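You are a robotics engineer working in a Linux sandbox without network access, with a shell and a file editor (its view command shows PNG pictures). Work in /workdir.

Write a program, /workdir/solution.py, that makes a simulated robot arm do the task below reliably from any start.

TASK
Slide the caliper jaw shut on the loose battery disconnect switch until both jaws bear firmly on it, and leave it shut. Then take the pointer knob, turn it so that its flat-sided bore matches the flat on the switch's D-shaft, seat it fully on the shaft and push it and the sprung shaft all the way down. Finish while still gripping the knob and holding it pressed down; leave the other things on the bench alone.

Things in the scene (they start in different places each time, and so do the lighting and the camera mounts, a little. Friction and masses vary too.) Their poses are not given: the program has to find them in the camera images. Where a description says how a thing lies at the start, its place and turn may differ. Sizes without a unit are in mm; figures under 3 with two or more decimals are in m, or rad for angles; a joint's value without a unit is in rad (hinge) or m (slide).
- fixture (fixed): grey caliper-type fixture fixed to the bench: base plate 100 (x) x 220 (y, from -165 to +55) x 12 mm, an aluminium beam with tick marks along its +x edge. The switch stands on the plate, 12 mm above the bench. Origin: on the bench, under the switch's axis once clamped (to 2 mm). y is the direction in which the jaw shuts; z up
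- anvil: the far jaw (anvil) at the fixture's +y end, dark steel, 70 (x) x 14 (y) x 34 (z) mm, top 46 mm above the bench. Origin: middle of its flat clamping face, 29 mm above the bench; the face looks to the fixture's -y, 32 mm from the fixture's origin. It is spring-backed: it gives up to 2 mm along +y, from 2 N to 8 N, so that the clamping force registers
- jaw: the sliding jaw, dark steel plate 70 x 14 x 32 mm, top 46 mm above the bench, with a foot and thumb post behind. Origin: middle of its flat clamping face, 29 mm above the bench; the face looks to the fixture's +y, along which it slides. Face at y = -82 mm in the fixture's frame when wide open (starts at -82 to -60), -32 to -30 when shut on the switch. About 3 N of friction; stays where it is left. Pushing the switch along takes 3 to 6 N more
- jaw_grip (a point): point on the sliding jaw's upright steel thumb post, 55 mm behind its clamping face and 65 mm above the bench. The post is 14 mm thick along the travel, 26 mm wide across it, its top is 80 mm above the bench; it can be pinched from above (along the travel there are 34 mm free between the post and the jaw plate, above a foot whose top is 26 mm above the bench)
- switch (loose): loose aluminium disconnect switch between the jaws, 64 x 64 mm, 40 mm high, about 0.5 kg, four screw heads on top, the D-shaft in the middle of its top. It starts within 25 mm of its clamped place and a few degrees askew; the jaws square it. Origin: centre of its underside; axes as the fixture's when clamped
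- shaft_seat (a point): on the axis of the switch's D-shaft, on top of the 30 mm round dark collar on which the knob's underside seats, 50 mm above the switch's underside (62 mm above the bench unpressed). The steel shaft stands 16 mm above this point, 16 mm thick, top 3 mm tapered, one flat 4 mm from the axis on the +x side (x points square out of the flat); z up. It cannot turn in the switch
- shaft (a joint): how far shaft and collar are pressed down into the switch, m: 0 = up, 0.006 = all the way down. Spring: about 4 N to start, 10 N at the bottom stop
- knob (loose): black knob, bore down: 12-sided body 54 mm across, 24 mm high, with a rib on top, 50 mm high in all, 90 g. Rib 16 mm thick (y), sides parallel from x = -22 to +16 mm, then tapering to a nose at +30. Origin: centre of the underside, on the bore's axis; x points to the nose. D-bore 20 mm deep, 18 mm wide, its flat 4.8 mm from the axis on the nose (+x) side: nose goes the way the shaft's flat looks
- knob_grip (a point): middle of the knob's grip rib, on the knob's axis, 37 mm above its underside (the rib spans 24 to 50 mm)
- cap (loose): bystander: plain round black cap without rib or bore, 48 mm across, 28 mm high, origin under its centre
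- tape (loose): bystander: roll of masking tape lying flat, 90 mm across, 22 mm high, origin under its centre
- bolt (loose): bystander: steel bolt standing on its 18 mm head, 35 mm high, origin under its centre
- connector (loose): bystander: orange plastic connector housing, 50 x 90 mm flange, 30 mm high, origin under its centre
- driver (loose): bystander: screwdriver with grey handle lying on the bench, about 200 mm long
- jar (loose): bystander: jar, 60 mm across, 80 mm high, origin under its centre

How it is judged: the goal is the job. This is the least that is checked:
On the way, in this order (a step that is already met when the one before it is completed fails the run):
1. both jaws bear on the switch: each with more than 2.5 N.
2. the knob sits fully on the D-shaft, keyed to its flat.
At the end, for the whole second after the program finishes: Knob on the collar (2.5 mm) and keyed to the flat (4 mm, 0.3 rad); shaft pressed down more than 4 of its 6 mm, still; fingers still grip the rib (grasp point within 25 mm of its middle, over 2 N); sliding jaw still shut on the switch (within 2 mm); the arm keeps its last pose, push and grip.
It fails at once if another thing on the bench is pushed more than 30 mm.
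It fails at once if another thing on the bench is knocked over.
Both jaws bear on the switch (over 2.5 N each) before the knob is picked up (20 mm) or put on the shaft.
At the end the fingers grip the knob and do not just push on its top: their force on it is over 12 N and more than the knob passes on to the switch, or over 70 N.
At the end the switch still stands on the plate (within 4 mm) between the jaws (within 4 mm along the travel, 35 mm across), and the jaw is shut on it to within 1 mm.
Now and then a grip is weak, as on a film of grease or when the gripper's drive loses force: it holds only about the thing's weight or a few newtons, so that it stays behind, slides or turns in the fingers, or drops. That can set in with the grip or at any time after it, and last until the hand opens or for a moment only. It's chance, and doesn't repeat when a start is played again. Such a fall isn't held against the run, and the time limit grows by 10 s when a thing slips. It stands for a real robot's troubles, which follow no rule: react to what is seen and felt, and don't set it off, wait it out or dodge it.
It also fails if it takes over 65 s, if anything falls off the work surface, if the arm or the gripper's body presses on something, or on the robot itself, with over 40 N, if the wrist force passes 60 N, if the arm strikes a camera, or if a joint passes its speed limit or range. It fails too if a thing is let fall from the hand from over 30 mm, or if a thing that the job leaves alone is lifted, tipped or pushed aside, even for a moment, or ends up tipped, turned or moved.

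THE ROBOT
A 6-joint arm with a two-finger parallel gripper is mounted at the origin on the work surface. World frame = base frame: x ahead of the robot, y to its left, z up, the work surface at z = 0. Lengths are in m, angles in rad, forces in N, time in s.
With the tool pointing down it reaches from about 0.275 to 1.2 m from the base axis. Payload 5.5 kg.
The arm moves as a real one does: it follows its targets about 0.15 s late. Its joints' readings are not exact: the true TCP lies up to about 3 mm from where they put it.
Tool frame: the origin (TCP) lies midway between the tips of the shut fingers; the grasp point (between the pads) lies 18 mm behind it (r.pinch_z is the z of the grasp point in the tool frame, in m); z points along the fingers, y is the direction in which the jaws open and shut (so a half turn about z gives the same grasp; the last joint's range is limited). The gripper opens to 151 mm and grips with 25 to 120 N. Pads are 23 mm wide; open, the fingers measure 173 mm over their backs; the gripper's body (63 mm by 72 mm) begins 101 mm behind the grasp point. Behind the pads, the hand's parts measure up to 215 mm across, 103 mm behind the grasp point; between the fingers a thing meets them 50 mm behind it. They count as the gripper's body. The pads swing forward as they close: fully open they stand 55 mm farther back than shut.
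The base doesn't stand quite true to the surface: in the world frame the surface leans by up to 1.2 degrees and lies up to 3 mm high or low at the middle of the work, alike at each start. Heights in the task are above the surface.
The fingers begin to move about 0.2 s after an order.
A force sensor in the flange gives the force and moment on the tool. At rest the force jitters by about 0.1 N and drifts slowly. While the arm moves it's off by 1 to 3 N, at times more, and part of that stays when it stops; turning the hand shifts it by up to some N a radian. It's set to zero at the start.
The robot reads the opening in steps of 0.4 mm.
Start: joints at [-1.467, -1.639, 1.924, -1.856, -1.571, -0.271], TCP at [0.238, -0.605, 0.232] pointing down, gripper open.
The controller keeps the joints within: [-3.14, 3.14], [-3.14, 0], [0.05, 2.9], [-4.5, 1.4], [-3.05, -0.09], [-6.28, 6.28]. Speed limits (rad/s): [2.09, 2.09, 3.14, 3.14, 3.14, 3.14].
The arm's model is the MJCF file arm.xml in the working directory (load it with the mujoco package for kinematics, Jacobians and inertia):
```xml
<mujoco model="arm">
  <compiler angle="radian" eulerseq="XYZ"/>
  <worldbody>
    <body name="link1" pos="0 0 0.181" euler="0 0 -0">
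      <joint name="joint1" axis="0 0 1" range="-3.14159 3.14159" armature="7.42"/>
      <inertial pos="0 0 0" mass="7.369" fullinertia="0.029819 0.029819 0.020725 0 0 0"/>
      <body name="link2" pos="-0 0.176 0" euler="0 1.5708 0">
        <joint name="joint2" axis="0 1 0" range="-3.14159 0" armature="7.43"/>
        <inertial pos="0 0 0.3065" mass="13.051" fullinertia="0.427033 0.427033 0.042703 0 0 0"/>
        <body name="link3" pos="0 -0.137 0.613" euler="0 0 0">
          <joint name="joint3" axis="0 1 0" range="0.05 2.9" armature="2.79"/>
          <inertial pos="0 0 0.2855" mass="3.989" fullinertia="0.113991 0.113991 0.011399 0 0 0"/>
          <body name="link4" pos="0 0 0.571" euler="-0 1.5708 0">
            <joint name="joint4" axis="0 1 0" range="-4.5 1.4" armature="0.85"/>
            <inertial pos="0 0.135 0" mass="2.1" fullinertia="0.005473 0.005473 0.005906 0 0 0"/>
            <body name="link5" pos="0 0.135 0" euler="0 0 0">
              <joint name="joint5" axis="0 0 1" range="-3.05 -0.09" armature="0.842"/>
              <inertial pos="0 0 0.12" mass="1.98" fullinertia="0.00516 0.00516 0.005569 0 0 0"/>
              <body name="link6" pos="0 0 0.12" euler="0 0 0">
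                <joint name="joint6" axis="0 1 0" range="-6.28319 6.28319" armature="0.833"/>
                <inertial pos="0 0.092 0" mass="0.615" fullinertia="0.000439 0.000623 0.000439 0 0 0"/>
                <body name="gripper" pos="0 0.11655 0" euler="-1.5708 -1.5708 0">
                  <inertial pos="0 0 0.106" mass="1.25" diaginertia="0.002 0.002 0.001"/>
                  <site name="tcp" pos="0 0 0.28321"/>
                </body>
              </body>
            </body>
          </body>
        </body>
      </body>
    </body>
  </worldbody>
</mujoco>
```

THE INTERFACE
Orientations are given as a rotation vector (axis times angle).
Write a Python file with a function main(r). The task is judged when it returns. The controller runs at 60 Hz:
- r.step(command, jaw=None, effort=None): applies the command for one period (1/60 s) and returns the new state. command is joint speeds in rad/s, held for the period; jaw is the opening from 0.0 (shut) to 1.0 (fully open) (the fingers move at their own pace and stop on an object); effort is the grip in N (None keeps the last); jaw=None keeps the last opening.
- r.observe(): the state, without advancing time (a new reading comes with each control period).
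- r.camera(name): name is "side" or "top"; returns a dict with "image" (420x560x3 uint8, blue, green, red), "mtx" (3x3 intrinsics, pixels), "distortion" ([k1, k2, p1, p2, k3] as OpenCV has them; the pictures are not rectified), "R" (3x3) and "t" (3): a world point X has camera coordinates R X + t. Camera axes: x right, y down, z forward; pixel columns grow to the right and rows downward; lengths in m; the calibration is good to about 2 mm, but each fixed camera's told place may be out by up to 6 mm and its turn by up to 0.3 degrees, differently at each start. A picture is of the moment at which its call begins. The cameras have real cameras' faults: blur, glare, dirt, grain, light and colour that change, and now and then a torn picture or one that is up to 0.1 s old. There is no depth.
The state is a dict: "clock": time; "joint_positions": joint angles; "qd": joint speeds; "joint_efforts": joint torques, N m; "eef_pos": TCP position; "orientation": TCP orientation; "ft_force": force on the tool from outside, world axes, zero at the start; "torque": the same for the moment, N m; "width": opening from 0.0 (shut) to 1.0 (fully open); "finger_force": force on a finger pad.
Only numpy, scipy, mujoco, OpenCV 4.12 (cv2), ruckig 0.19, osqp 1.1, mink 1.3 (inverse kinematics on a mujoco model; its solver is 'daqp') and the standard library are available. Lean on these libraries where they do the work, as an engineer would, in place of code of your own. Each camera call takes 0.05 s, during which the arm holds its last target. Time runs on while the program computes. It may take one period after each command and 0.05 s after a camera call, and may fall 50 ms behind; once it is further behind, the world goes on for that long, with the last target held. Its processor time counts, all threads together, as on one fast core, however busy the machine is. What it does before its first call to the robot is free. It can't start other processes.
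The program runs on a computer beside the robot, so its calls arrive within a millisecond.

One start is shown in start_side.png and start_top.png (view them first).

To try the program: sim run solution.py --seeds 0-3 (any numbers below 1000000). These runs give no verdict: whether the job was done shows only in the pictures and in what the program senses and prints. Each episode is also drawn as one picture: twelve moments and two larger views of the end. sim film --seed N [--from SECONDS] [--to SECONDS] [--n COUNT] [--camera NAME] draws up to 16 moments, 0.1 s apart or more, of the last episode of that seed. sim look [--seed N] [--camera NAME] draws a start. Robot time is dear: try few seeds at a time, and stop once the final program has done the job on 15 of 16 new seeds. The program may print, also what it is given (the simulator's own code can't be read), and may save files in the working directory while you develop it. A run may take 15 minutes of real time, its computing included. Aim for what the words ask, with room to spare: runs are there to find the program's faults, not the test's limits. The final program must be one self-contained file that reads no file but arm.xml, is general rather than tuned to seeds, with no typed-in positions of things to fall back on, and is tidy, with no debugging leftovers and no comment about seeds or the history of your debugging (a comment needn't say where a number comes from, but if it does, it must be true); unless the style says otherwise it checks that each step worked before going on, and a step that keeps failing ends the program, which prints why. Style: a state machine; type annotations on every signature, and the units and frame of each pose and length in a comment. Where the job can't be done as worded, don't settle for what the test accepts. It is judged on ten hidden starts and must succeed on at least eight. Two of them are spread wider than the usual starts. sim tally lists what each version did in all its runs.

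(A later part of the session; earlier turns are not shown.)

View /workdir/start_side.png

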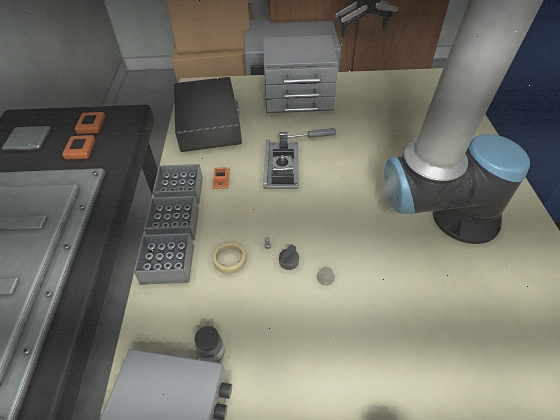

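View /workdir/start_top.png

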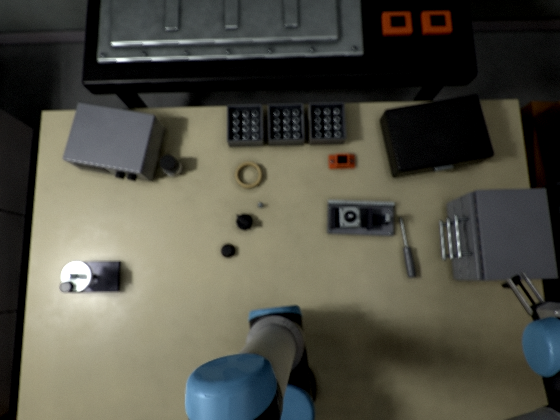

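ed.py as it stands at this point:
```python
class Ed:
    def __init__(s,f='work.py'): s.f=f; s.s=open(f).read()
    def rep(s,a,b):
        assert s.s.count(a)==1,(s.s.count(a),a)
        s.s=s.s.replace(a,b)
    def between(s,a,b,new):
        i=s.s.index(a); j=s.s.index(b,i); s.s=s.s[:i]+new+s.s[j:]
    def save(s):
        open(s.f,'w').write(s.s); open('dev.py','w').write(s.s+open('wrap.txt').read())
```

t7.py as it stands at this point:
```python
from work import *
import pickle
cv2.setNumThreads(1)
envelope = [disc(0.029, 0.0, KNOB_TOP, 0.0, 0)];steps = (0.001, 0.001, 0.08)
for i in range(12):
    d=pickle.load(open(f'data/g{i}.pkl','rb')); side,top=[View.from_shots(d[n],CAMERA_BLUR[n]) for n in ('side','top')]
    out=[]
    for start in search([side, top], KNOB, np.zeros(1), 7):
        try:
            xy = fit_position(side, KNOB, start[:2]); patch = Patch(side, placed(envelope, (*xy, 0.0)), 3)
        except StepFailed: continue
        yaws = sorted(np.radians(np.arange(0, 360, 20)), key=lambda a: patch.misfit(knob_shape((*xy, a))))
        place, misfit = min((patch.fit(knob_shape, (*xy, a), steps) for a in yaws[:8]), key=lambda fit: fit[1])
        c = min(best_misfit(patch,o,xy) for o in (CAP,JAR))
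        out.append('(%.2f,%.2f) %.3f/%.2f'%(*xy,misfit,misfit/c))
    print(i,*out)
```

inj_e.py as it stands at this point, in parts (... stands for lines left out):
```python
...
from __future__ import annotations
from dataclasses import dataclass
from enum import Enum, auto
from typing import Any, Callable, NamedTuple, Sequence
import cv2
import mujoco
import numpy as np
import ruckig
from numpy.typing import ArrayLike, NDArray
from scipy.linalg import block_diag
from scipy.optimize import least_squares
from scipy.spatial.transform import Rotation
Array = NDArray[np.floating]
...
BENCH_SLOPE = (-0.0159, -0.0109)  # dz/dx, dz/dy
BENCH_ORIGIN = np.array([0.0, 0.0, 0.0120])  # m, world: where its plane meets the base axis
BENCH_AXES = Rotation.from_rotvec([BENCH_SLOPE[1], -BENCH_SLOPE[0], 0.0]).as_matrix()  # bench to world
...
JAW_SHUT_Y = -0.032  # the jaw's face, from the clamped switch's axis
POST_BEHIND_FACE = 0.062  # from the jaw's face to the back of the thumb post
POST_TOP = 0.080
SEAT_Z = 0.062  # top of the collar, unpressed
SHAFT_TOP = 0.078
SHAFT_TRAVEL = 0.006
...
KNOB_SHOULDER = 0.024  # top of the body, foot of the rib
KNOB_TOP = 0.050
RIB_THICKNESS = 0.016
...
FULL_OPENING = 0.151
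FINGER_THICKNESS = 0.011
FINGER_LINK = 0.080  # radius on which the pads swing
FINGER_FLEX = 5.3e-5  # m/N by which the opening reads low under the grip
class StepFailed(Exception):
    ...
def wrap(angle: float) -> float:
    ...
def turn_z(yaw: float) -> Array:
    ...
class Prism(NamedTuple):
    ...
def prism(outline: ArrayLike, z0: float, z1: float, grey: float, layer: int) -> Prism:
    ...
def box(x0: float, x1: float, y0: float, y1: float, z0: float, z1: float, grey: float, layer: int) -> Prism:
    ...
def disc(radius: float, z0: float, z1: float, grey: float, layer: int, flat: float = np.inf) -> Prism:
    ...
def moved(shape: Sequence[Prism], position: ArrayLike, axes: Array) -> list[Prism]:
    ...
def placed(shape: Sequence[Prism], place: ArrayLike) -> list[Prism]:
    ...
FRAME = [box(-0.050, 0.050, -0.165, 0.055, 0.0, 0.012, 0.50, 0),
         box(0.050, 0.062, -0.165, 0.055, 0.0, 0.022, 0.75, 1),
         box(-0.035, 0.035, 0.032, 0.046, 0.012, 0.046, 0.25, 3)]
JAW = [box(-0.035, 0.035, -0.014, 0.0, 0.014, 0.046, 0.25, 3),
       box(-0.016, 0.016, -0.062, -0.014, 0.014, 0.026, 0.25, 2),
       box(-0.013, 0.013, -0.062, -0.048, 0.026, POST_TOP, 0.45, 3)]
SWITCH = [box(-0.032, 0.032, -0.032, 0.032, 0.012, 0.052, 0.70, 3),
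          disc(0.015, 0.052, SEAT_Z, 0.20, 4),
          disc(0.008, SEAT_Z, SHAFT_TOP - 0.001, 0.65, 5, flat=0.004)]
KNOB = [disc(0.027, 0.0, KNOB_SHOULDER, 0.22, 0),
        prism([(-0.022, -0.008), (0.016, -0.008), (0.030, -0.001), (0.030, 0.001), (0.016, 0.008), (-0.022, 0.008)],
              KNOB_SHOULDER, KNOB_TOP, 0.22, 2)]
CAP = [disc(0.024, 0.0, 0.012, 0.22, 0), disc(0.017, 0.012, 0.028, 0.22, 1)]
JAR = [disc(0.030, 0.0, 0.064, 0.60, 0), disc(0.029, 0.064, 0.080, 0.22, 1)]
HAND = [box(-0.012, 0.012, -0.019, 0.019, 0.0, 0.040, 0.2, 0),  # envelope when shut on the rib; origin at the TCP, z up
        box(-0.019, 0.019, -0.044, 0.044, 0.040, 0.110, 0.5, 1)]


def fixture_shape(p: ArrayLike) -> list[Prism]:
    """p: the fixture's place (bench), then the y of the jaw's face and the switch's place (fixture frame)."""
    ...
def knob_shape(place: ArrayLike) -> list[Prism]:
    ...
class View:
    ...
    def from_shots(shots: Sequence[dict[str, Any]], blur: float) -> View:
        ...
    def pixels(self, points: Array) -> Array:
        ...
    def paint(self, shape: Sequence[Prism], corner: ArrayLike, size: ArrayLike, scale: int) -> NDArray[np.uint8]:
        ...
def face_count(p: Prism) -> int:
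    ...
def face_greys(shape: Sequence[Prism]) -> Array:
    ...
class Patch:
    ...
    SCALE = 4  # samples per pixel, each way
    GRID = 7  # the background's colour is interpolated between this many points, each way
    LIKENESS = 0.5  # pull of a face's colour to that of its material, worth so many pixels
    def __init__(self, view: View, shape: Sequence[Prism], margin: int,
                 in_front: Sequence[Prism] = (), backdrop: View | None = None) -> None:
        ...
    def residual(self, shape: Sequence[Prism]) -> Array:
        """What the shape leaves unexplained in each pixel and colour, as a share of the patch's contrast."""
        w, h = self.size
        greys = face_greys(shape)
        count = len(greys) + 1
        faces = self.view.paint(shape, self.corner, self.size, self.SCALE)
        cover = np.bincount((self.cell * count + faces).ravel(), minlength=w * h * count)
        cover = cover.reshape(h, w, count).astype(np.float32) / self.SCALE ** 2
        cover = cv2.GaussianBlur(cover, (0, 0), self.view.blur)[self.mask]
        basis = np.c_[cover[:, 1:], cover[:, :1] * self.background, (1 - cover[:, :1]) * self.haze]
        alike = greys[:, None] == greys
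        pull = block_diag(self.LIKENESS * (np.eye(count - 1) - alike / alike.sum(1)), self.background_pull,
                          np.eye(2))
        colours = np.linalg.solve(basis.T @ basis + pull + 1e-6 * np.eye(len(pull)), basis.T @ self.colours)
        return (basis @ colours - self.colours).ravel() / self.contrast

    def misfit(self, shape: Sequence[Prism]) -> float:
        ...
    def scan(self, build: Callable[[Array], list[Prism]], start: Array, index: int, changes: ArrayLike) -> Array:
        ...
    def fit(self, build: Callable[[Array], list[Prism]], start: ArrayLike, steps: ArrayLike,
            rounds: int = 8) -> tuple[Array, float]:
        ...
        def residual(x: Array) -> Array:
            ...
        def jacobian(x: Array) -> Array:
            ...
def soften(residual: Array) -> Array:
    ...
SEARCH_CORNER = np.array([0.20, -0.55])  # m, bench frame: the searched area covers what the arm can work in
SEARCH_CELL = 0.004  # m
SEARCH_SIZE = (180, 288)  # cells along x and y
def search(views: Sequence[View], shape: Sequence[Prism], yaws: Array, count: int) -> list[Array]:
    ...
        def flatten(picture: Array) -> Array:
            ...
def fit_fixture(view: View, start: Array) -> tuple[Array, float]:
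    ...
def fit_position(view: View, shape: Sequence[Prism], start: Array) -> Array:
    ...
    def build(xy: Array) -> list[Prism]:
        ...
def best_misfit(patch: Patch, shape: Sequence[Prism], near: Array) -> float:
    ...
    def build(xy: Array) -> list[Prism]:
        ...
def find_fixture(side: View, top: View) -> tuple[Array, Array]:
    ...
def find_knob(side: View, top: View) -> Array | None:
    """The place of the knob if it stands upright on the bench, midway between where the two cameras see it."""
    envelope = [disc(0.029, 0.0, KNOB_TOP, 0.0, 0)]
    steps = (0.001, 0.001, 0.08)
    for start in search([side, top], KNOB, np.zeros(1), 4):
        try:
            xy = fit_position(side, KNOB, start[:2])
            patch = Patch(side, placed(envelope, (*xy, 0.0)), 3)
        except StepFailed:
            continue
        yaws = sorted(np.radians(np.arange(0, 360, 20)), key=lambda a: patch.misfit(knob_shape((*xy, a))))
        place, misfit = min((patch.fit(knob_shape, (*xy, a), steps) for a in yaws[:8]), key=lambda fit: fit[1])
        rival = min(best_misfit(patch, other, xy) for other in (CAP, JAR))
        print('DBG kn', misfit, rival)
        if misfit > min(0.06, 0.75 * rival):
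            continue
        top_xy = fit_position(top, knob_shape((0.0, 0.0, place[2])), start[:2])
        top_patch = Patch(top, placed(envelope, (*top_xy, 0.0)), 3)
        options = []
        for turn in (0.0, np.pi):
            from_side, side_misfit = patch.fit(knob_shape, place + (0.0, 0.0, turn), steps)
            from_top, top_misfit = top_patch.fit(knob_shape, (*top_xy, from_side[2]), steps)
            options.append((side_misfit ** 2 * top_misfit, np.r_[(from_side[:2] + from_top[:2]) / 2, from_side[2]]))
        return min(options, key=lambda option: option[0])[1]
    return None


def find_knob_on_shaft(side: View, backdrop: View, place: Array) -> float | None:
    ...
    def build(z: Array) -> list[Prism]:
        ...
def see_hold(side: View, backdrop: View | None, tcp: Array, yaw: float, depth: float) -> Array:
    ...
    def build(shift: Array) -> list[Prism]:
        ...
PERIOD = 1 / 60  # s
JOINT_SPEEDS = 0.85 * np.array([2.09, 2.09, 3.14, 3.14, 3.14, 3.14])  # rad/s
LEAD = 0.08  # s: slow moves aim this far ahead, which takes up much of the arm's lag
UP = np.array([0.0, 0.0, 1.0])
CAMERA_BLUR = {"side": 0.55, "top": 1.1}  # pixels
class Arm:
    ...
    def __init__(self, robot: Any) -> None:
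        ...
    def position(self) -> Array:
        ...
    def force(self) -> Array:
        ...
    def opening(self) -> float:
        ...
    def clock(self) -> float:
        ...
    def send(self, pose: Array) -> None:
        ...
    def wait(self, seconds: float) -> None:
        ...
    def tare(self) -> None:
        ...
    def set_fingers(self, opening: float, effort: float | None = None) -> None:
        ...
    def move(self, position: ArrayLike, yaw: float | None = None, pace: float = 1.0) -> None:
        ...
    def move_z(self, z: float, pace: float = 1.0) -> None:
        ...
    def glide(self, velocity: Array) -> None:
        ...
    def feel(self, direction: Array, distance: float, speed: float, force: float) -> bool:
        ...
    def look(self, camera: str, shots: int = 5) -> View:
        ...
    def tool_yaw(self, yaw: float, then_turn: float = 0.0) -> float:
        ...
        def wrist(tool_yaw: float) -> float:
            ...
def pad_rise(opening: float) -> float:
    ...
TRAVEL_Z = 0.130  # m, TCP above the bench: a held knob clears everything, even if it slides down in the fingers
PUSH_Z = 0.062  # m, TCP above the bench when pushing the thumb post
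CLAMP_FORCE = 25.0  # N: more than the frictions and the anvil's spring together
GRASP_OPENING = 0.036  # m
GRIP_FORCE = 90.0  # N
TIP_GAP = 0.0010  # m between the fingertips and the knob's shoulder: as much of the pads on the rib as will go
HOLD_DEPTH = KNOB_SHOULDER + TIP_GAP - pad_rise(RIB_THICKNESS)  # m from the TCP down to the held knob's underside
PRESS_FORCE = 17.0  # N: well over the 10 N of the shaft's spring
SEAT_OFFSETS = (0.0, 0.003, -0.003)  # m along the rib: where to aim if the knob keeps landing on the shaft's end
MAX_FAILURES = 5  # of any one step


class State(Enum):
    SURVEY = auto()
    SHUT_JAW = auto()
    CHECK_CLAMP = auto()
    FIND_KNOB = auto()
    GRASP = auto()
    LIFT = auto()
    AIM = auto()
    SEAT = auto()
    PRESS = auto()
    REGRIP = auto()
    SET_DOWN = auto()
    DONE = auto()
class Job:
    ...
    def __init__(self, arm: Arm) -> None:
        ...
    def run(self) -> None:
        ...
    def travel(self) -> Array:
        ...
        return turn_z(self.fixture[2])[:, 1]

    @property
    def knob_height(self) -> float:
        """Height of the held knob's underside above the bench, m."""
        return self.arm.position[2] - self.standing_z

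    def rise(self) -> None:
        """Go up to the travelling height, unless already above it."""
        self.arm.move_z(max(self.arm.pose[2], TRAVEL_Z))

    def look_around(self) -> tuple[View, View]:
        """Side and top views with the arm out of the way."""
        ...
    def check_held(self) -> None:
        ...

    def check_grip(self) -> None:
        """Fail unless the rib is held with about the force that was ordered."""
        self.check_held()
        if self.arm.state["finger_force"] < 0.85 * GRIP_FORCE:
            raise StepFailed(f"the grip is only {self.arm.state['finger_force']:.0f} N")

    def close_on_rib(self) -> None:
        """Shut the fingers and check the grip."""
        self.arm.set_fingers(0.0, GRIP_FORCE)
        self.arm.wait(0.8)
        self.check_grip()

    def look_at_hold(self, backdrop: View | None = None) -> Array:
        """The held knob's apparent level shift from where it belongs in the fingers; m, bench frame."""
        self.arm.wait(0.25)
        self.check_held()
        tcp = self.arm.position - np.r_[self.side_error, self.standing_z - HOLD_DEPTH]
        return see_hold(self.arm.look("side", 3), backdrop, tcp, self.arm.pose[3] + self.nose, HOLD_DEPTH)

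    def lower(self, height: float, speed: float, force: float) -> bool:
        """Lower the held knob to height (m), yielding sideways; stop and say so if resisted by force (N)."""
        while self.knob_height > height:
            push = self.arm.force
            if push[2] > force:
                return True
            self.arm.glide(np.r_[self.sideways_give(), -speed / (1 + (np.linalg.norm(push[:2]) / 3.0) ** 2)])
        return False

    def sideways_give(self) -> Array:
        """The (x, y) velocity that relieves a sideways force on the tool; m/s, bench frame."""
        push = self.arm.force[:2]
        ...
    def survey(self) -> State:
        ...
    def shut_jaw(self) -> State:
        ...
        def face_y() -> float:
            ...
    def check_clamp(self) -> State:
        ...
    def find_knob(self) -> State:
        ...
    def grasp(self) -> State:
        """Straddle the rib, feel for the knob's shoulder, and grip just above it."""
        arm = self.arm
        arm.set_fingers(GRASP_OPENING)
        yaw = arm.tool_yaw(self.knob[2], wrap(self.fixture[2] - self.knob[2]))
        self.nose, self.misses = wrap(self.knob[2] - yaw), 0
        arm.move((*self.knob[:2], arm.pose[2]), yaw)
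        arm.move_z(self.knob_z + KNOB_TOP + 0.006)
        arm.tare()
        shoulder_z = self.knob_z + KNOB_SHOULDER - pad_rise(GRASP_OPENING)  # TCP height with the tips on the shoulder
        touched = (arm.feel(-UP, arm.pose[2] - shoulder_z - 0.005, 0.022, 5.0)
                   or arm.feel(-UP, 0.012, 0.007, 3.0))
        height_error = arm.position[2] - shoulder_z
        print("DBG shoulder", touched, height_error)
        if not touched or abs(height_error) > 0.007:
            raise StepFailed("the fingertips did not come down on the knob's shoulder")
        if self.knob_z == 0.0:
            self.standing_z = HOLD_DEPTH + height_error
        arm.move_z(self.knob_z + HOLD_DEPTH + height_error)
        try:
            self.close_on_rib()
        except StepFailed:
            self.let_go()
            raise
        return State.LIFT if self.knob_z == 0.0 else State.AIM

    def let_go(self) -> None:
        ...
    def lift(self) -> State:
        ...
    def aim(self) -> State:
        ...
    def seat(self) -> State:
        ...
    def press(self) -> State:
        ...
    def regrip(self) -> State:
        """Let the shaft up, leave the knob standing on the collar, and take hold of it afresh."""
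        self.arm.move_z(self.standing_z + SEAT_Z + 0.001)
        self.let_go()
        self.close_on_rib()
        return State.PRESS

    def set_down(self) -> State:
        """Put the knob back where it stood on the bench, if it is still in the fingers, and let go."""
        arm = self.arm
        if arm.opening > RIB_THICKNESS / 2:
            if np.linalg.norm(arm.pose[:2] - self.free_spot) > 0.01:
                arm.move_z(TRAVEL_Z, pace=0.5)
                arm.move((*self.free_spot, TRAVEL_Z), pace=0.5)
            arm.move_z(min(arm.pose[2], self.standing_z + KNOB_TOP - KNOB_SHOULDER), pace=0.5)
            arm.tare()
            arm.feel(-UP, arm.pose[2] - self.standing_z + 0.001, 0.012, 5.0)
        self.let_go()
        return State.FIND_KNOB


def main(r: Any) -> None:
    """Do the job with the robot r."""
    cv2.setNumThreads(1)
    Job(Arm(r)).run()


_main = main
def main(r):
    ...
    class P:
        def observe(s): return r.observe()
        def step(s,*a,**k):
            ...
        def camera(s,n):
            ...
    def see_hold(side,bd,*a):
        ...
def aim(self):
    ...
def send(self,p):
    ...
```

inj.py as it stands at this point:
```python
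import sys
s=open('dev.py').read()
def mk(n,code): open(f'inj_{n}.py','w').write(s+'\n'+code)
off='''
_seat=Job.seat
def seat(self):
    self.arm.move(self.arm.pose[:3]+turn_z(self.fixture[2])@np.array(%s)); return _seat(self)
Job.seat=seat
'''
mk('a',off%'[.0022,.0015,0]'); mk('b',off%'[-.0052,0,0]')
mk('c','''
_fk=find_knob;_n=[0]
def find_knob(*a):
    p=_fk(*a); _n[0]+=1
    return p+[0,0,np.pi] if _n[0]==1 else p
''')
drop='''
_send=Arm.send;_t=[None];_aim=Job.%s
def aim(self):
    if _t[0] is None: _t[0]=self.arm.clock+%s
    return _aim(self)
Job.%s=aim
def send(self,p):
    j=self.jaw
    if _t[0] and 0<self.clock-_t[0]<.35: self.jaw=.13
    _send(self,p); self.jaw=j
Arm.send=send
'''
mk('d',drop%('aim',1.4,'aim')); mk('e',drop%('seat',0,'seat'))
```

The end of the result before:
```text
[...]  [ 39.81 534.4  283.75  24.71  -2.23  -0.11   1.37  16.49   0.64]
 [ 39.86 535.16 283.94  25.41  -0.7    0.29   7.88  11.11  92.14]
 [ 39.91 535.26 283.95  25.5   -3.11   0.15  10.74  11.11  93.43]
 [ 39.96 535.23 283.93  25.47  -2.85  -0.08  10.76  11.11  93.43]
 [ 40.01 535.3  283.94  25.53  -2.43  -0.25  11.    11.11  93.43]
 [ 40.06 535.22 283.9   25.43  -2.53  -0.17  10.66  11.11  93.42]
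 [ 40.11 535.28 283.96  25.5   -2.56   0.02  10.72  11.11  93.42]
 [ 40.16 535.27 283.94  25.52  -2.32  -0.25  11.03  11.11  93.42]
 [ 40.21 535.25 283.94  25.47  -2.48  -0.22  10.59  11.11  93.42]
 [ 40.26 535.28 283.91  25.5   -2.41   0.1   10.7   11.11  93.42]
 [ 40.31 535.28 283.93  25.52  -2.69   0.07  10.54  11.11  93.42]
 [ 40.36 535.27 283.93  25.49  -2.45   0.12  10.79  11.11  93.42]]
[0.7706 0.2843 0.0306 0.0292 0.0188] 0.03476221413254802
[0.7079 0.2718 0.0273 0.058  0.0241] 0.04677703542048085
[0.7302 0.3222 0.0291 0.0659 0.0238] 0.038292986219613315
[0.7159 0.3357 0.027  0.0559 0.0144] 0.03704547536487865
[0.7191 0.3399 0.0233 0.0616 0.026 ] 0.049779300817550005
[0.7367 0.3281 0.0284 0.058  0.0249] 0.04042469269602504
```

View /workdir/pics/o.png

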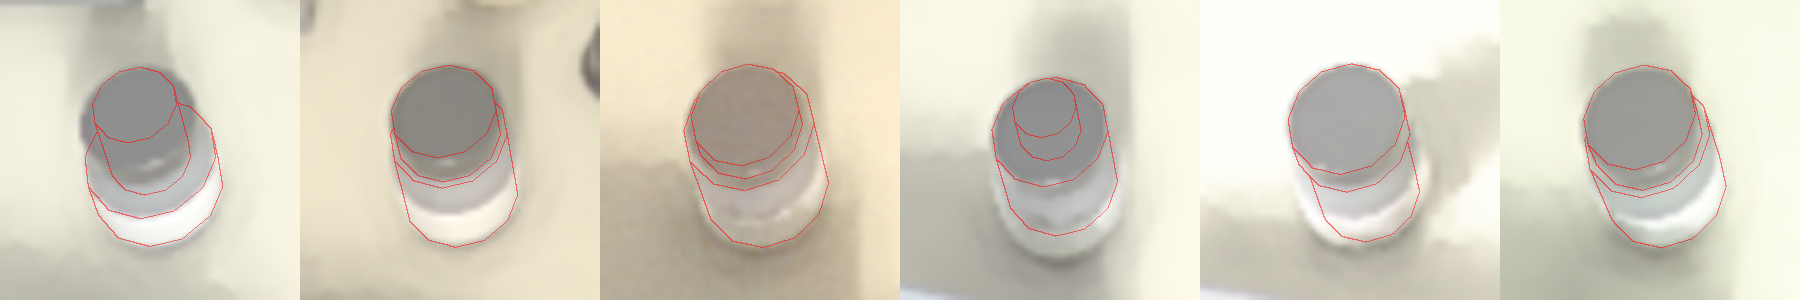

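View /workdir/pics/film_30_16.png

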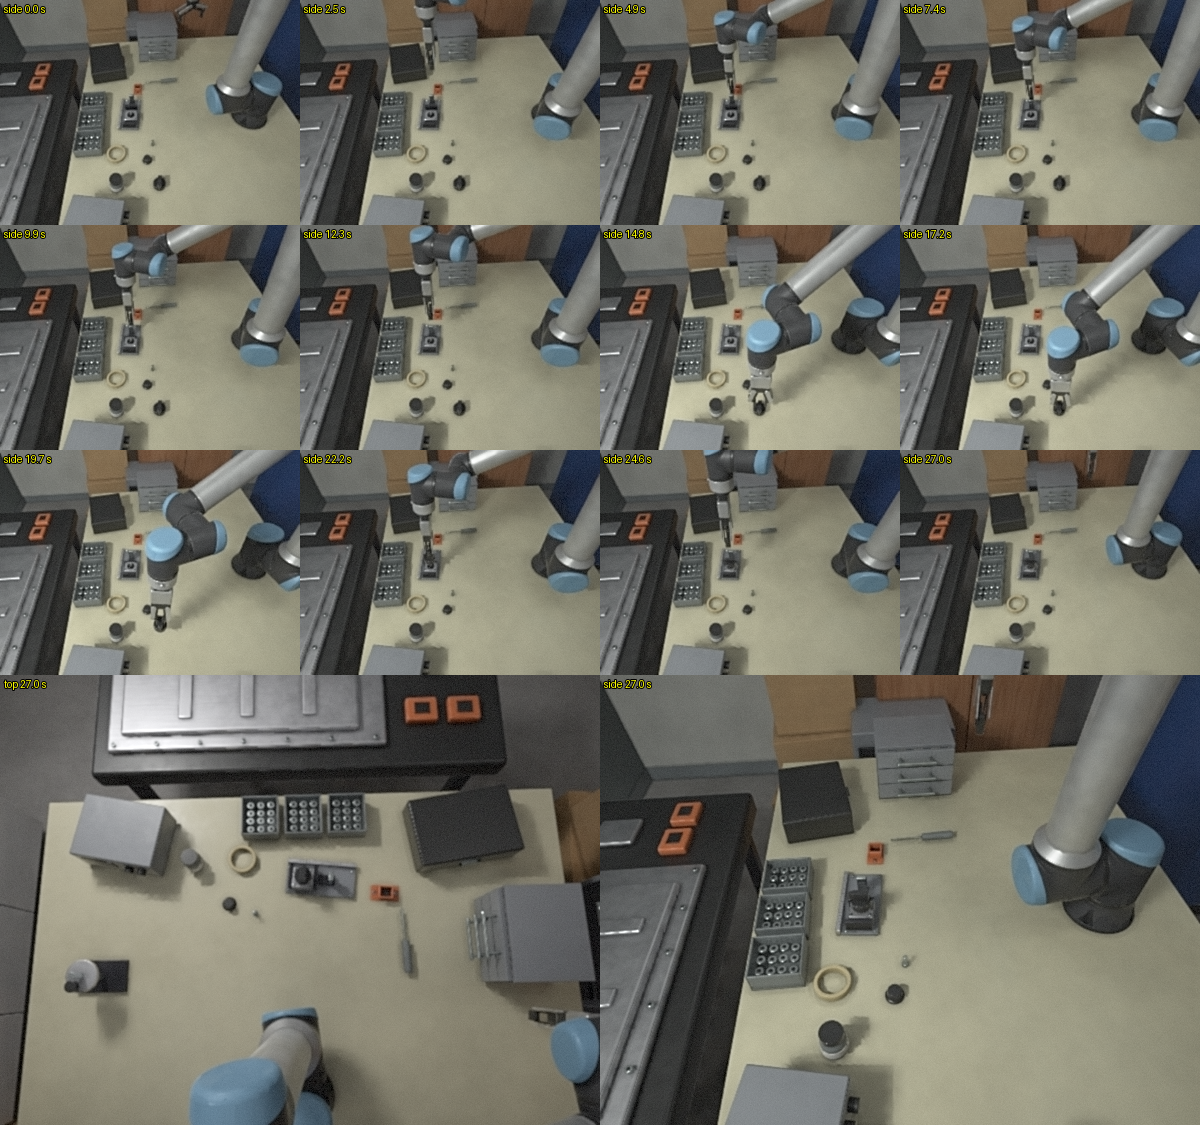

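```bash
cd /workdir; python - <<'E'
from ed import *
e=Ed()
e.rep("JAR = [disc(0.030, 0.0, 0.064, 0.60, 0), disc(0.029, 0.064, 0.080, 0.22, 1)]","JAR = [disc(0.029, 0.0, 0.034, 0.90, 0), disc(0.029, 0.034, 0.060, 0.55, 1), disc(0.025, 0.060, 0.080, 0.22, 2)]")
e.rep("cv2.GaussianBlur(cover, (0, 0), self.view.blur)[self.mask]","cv2.GaussianBlur(cover, (0, 0), self.view.blur).reshape(h, w, count)[self.mask]")
e.rep("0.75 * rival","0.7 * rival")
e.between("    def close_on_rib","    def look_at_hold",'''    def close_on_rib(self) -> None:
        """Shut the fingers on the rib; if the grip is poor, open them and try again."""
        for attempt in range(1, GRIP_ATTEMPTS + 1):
            self.arm.set_fingers(0.0, GRIP_FORCE)
            self.arm.wait(0.7)
            try:
                self.check_grip()
                return
            except StepFailed as failure:
                self.let_go()
                if attempt == GRIP_ATTEMPTS:
                    raise
                print(f"{self.arm.clock:.1f} s: gripping again: {failure}")

    def let_go(self) -> None:
        """Open the fingers clear of the rib."""
        self.arm.set_fingers(GRASP_OPENING)
        self.arm.wait(0.5)

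''')
e.between("        try:\n            self.close_on_rib()","    def lift(",'''        self.close_on_rib()
        return State.LIFT if self.knob_z == 0.0 else State.AIM

''')
e.rep("MAX_FAILURES = 5","GRIP_ATTEMPTS = 3\nMAX_FAILURES = 5")
e.rep('''        arm.move((*self.knob[:2], arm.pose[2]), yaw)
        arm.move_z(self.knob_z + KNOB_TOP + 0.006)
''','''        clear_z = self.knob_z + KNOB_TOP + 0.006
        arm.move_z(max(arm.pose[2], clear_z))
        arm.move((*self.knob[:2], arm.pose[2]), yaw)
        arm.move_z(clear_z)
''')
e.between("    def set_down","def main",'''    def set_down(self) -> State:
        """Put the knob back where it stood on the bench, if it is still in the fingers, and let go."""
        arm = self.arm
        carried_off = np.linalg.norm(arm.pose[:2] - self.free_spot) > 0.01
        if self.holds_something and carried_off:
            arm.move_z(TRAVEL_Z, pace=0.5)
            arm.move((*self.free_spot, TRAVEL_Z), pace=0.5)
        if self.holds_something:
            arm.move_z(min(arm.pose[2], self.standing_z + KNOB_TOP - KNOB_SHOULDER), pace=0.5)
            arm.tare()
            arm.feel(-UP, arm.pose[2] - self.standing_z + 0.001, 0.012, 5.0)
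        as_it_stood = self.holds_something and not carried_off
        self.let_go()
        return State.GRASP if as_it_stood else State.FIND_KNOB


''')
e.rep("    def rise(self)",'''    @property
    def holds_something(self) -> bool:
        """Whether anything keeps the fingers from shutting."""
        return self.arm.opening > RIB_THICKNESS / 2

    def rise(self)''')
e.save()
E
OMP_NUM_THREADS=1 OPENBLAS_NUM_THREADS=1 python t7.py | cut -c1-170 > t7.out &
cat >> inj.py <<'E'
mk('p','''
_seat=Job.seat
def seat(self):
    a=self.arm; p0=a.pose[:3].copy(); s=_seat(self); R=turn_z(self.fixture[2]); out=[]
    for ax in (0,1):
        e=[]; c=a.pose[:3].copy()
        for sg in (1,-1):
            a.tare(); a.feel(sg*R[:,ax],.004,.003,1.5); e.append((a.position-p0)@R[:,ax]*1e3); a.move(c)
        out+=e
    print('PLAY x %.2f %.2f y %.2f %.2f'%tuple(out)); return s
Job.seat=seat
''')
E
python inj.py; sim run inj_p.py --seeds 17-22 | grep -v -e 'DBG [A-Z]' -e 'DBG stop' -e printed -e rest -e 'DBG fix' -e shoulder -e 'DBG hold' -e drawn; sim run inj_e.py --seeds 16-16 | tail -22; cat t7.out
```

```text
seed 17: ran (32.91 s, 1.48 s of it while the program computed)
  peaks (forces smoothed over 0.04 s; joint_speed as a share of its limit): {'wrist_N': 31.19, 'joint_speed': 0.5}
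    LOG runs/9810601554.pkl
    DBG misfit 0.0460241239412959
    DBG clamp [ 0.5659 -0.1076 -0.0909 -0.0287  0.0023  0.0029 -0.0023]
    DBG shaft [ 0.5655 -0.1032] [-0.0001 -0.0014]
    DBG kn 0.01872563160904229 0.030341457858606397
    DBG knob [0.6002 0.1799 0.1322] 0.0
    17.6 s: gripping again: the grip is only 9 N
    DBG aim 0.002998360343717602 -0.0016996777829494628
    DBG seat False 0.06582967271990774 [ 0.      0.     -0.0191] [0.2138 0.2987 0.3425]
    PLAY x 1.52 -0.56 y 0.89 -1.74
    DBG press 0.05672423558022836 [-1.1984  1.1091 16.2065] [-0.0026 -0.0003  0.081 ]
    31.6 s: done; the knob is seated and held down with 16 N.
seed 18: ran (30.92 s, 1.12 s of it while the program computed)
  peaks (forces smoothed over 0.04 s; joint_speed as a share of its limit): {'wrist_N': 32.71, 'joint_speed': 0.42}
    LOG runs/9810406638.pkl
    DBG misfit 0.04879500716055775
    DBG clamp [ 0.4115 -0.0911 -0.2855 -0.0293  0.      0.0029 -0.014 ]
    DBG shaft [ 0.4104 -0.0989] [-0.0019 -0.0064]
    DBG kn 0.02454012510965191 0.048252113804435635
    DBG knob [0.6588 0.1099 1.2479] 0.0
    DBG aim -0.0003121387535600177 -0.0005846492392128982
    DBG seat False 0.065918011865928 [ 0.0004  0.     -0.019 ] [ 0.765  -0.5445  0.4929]
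    PLAY x 0.66 -3.41 y 0.54 -1.14
    DBG press 0.056735948028636574 [-1.0663  1.1997 15.8495] [ 0.0003 -0.      0.081 ]
    29.6 s: done; the knob is seated and held down with 16 N.
seed 19: ran (30.5 s, 1.03 s of it while the program computed)
  peaks (forces smoothed over 0.04 s; joint_speed as a share of its limit): {'wrist_N': 26.99, 'joint_speed': 0.5}
    LOG runs/9810278897.pkl
    DBG misfit 0.025056036968996057
    DBG clamp [ 0.6093 -0.0992 -0.301  -0.0309 -0.0035  0.003   0.001 ]
    DBG shaft [ 0.6043 -0.1051] [-0.003  -0.0096]
    DBG kn 0.021655428160393758 0.04213748896799295
    DBG knob [ 0.4585  0.2457 -0.0101] 0.0
    DBG aim 0.001710485652395502 -0.003108386324119355
    DBG seat False 0.06593922183239678 [-0.     0.    -0.019] [ 0.4035 -0.6483 -0.3925]
    PLAY x 0.90 -1.28 y 1.13 -1.76
    DBG press 0.056728702040390724 [-1.0481  1.0151 16.106 ] [-0.0012 -0.0002  0.081 ]
    29.2 s: done; the knob is seated and held down with 16 N.
seed 20: ran (32.6 s, 1.08 s of it while the program computed)
  peaks (forces smoothed over 0.04 s; joint_speed as a share of its limit): {'wrist_N': 35.45, 'joint_speed': 0.67}
    LOG runs/9810410367.pkl
    DBG misfit 0.055034339665005004
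    DBG clamp [ 0.4708 -0.1848  0.02   -0.0284  0.0024  0.0037 -0.032 ]
    DBG shaft [ 0.4711 -0.1804] [-0.0001  0.0039]
    DBG kn 0.019854908810706107 0.03530357960825876
    DBG knob [0.5392 0.2239 4.3033] 0.0
    DBG aim 0.0040155789845738804 -0.0003777418796129572
    DBG seat False 0.06594891373468742 [-0.0001 -0.0001 -0.019 ] [-0.7071  0.1565 -0.0918]
    PLAY x 0.04 -2.09 y 0.54 -1.61
    DBG press 0.056725276351029336 [-1.1984  0.9265 16.093 ] [-0.0042 -0.0003  0.081 ]
    31.3 s: done; the knob is seated and held down with 16 N.
seed 21: ran (30.18 s, 1.33 s of it while the program computed)
  peaks (forces smoothed over 0.04 s; joint_speed as a share of its limit): {'wrist_N': 26.76, 'joint_speed': 0.51}
    LOG runs/9897185019.pkl
    DBG misfit 0.024351685417599515
    DBG clamp [ 0.6244 -0.1157 -0.2874 -0.0294  0.005   0.0037  0.0424]
    DBG shaft [ 0.6332 -0.1229] [-0.0025 -0.0085]
    DBG kn 0.017801013293980723 0.031955849782904035
    DBG knob [0.5261 0.1728 5.7669] 0.0
    DBG aim -0.001437957885154064 -0.003546249748239566
    DBG seat False 0.06598551027634382 [ 0.     -0.0001 -0.019 ] [ 0.2292  0.0497 -0.962 ]
    PLAY x 1.07 -1.04 y 1.24 -1.47
    DBG press 0.05678192126099864 [-1.3254  0.7457 16.038 ] [ 0.0017 -0.0002  0.081 ]
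    28.9 s: done; the knob is seated and held down with 16 N.
seed 22: ran (32.86 s, 1.38 s of it while the program computed)
  peaks (forces smoothed over 0.04 s; joint_speed as a share of its limit): {'wrist_N': 36.1, 'joint_speed': 0.45}
    LOG runs/9899702726.pkl
    DBG misfit 0.06502286468596377
    DBG clamp [ 0.4831 -0.1735  0.107  -0.0266 -0.0055  0.0035 -0.0289]
    DBG shaft [ 0.4774 -0.1736] [ 0.0001 -0.0011]
    DBG kn 0.02013598769437478 0.04987875038376893
    DBG knob [0.4729 0.219  3.2044] 0.0
    DBG aim -0.004573746300773982 -0.001572465621772035
    DBG seat False 0.06592169414884658 [ 0.      0.0001 -0.0191] [ 0.2753 -0.1345  0.1483]
    PLAY x 0.44 -1.71 y 0.39 -2.04
    DBG press 0.056770242706709474 [-0.8362  1.4113 15.7163] [ 0.0047 -0.0003  0.081 ]
    31.6 s: done; the knob is seated and held down with 16 N.
6 run
    DBG GRASP 30.47
    DBG shoulder True -0.0002620701724551401
    DBG LIFT 38.22
    DBG hold [-0.0013 -0.0028] 0.04319712754969846
    DBG hold [-0.0014 -0.0031] 0.038725706700274615
    39.3 s: LIFT failed: the grip is only 13 N
    DBG SET_DOWN 39.33
    DBG GRASP 41.7
    DBG shoulder True -0.0002804175842392592
    DBG LIFT 45.65
    DBG hold [-0.0008 -0.0027] 0.04176424765774478
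    DBG hold [-0.0007 -0.0027] 0.03834206612745872
    DBG AIM 46.77
    DBG hold [ 0.0011 -0.0018] 0.041481927032320336
    DBG aim 0.0009686013659765904 -0.001844783980253274
    DBG SEAT 50.15
    DBG seat False 0.065916244275696 [ 0.0001  0.     -0.019 ] [ 0.6795  0.2802 -0.8136]
    DBG PRESS 52.25
    DBG press 0.056629591137988454 [-1.2044  0.844  15.7757] [-0.0006 -0.0001  0.0809]
    55.0 s: done; the knob is seated and held down with 16 N.
seed 16 drawn, picture: /workdir/pics/film_37_16.png
1 run
0 (0.54,0.30) 0.025/0.57 (0.44,0.29) 0.068/2.45 (0.73,-0.19) 0.078/1.43 (0.78,0.27) 0.040/0.77 (0.40,-0.42) 0.067/0.88 (0.42,-0.09) 0.130/1.10
1 (0.52,0.20) 0.017/0.57 (0.63,0.19) 0.064/2.72 (0.72,-0.18) 0.083/1.16 (0.71,0.25) 0.038/2.02 (0.47,-0.20) 0.122/1.16 (0.46,-0.07) 0.092/1.20
2 (0.51,0.13) 0.017/0.60 (0.50,0.28) 0.062/2.72 (0.58,-0.13) 0.097/0.96 (0.71,-0.17) 0.082/1.08 (0.73,0.30) 0.023/1.33 (0.33,0.49) 0.020/1.39
3 (0.59,0.14) 0.015/0.38 (0.52,0.23) 0.063/3.23 (0.58,-0.09) 0.092/1.29 (0.72,-0.11) 0.073/1.26 (0.72,0.32) 0.027/1.26 (0.62,0.03) 0.093/1.02
4 (0.56,0.30) 0.025/0.48 (0.62,0.18) 0.074/1.54 (0.70,-0.19) 0.081/1.24 (0.46,-0.04) 0.091/1.12 (0.70,0.25) 0.072/1.23 (0.45,-0.36) 0.074/1.47 (0.32,0.38) 0.078/1.18
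5 (0.64,0.32) 0.018/0.39 (0.46,0.24) 0.056/1.87 (0.74,0.33) 0.050/1.00 (0.60,-0.20) 0.110/1.19 (0.75,-0.20) 0.079/1.27 (0.60,-0.07) 0.068/1.22 (0.42,-0.36) 0.092/1.24
6 (0.50,0.28) 0.020/0.52 (0.54,0.21) 0.051/2.03 (0.71,-0.22) 0.088/1.14 (0.50,-0.11) 0.080/0.99 (0.72,0.32) 0.058/1.50 (0.37,-0.37) 0.095/0.98
7 (0.45,0.34) 0.019/0.51 (0.61,0.26) 0.064/3.73 (0.49,-0.01) 0.087/0.93 (0.36,0.54) 0.012/1.10 (0.71,-0.21) 0.077/1.50 (0.74,0.31) 0.035/0.93 (0.51,0.12) 0.075/0.95
8 (0.62,0.27) 0.017/0.43 (0.43,0.22) 0.052/2.33 (0.71,-0.20) 0.068/1.26 (0.48,-0.12) 0.102/1.18 (0.37,0.53) 0.020/0.97 (0.75,0.22) 0.033/1.97 (0.46,0.00) 0.070/0.94
9 (0.67,0.25) 0.020/0.53 (0.46,0.29) 0.053/2.87 (0.61,-0.24) 0.082/1.03 (0.75,0.29) 0.034/1.45 (0.59,-0.10) 0.070/1.11 (0.27,0.53) 0.018/1.60 (0.74,-0.13) 0.078/1.09
10 (0.66,0.22) 0.014/0.41 (0.49,0.26) 0.068/3.20 (0.35,0.54) 0.015/0.99 (0.73,-0.16) 0.069/1.14 (0.58,-0.27) 0.101/1.13 (0.73,0.31) 0.036/1.95 (0.52,0.12) 0.101/1.17
11 (0.54,0.21) 0.020/0.35 (0.61,0.24) 0.061/1.10 (0.71,-0.19) 0.089/1.43 (0.51,-0.26) 0.098/1.34 (0.71,0.29) 0.048/1.26 (0.56,-0.15) 0.072/1.04 (0.37,-0.37) 0.122/1.27
```

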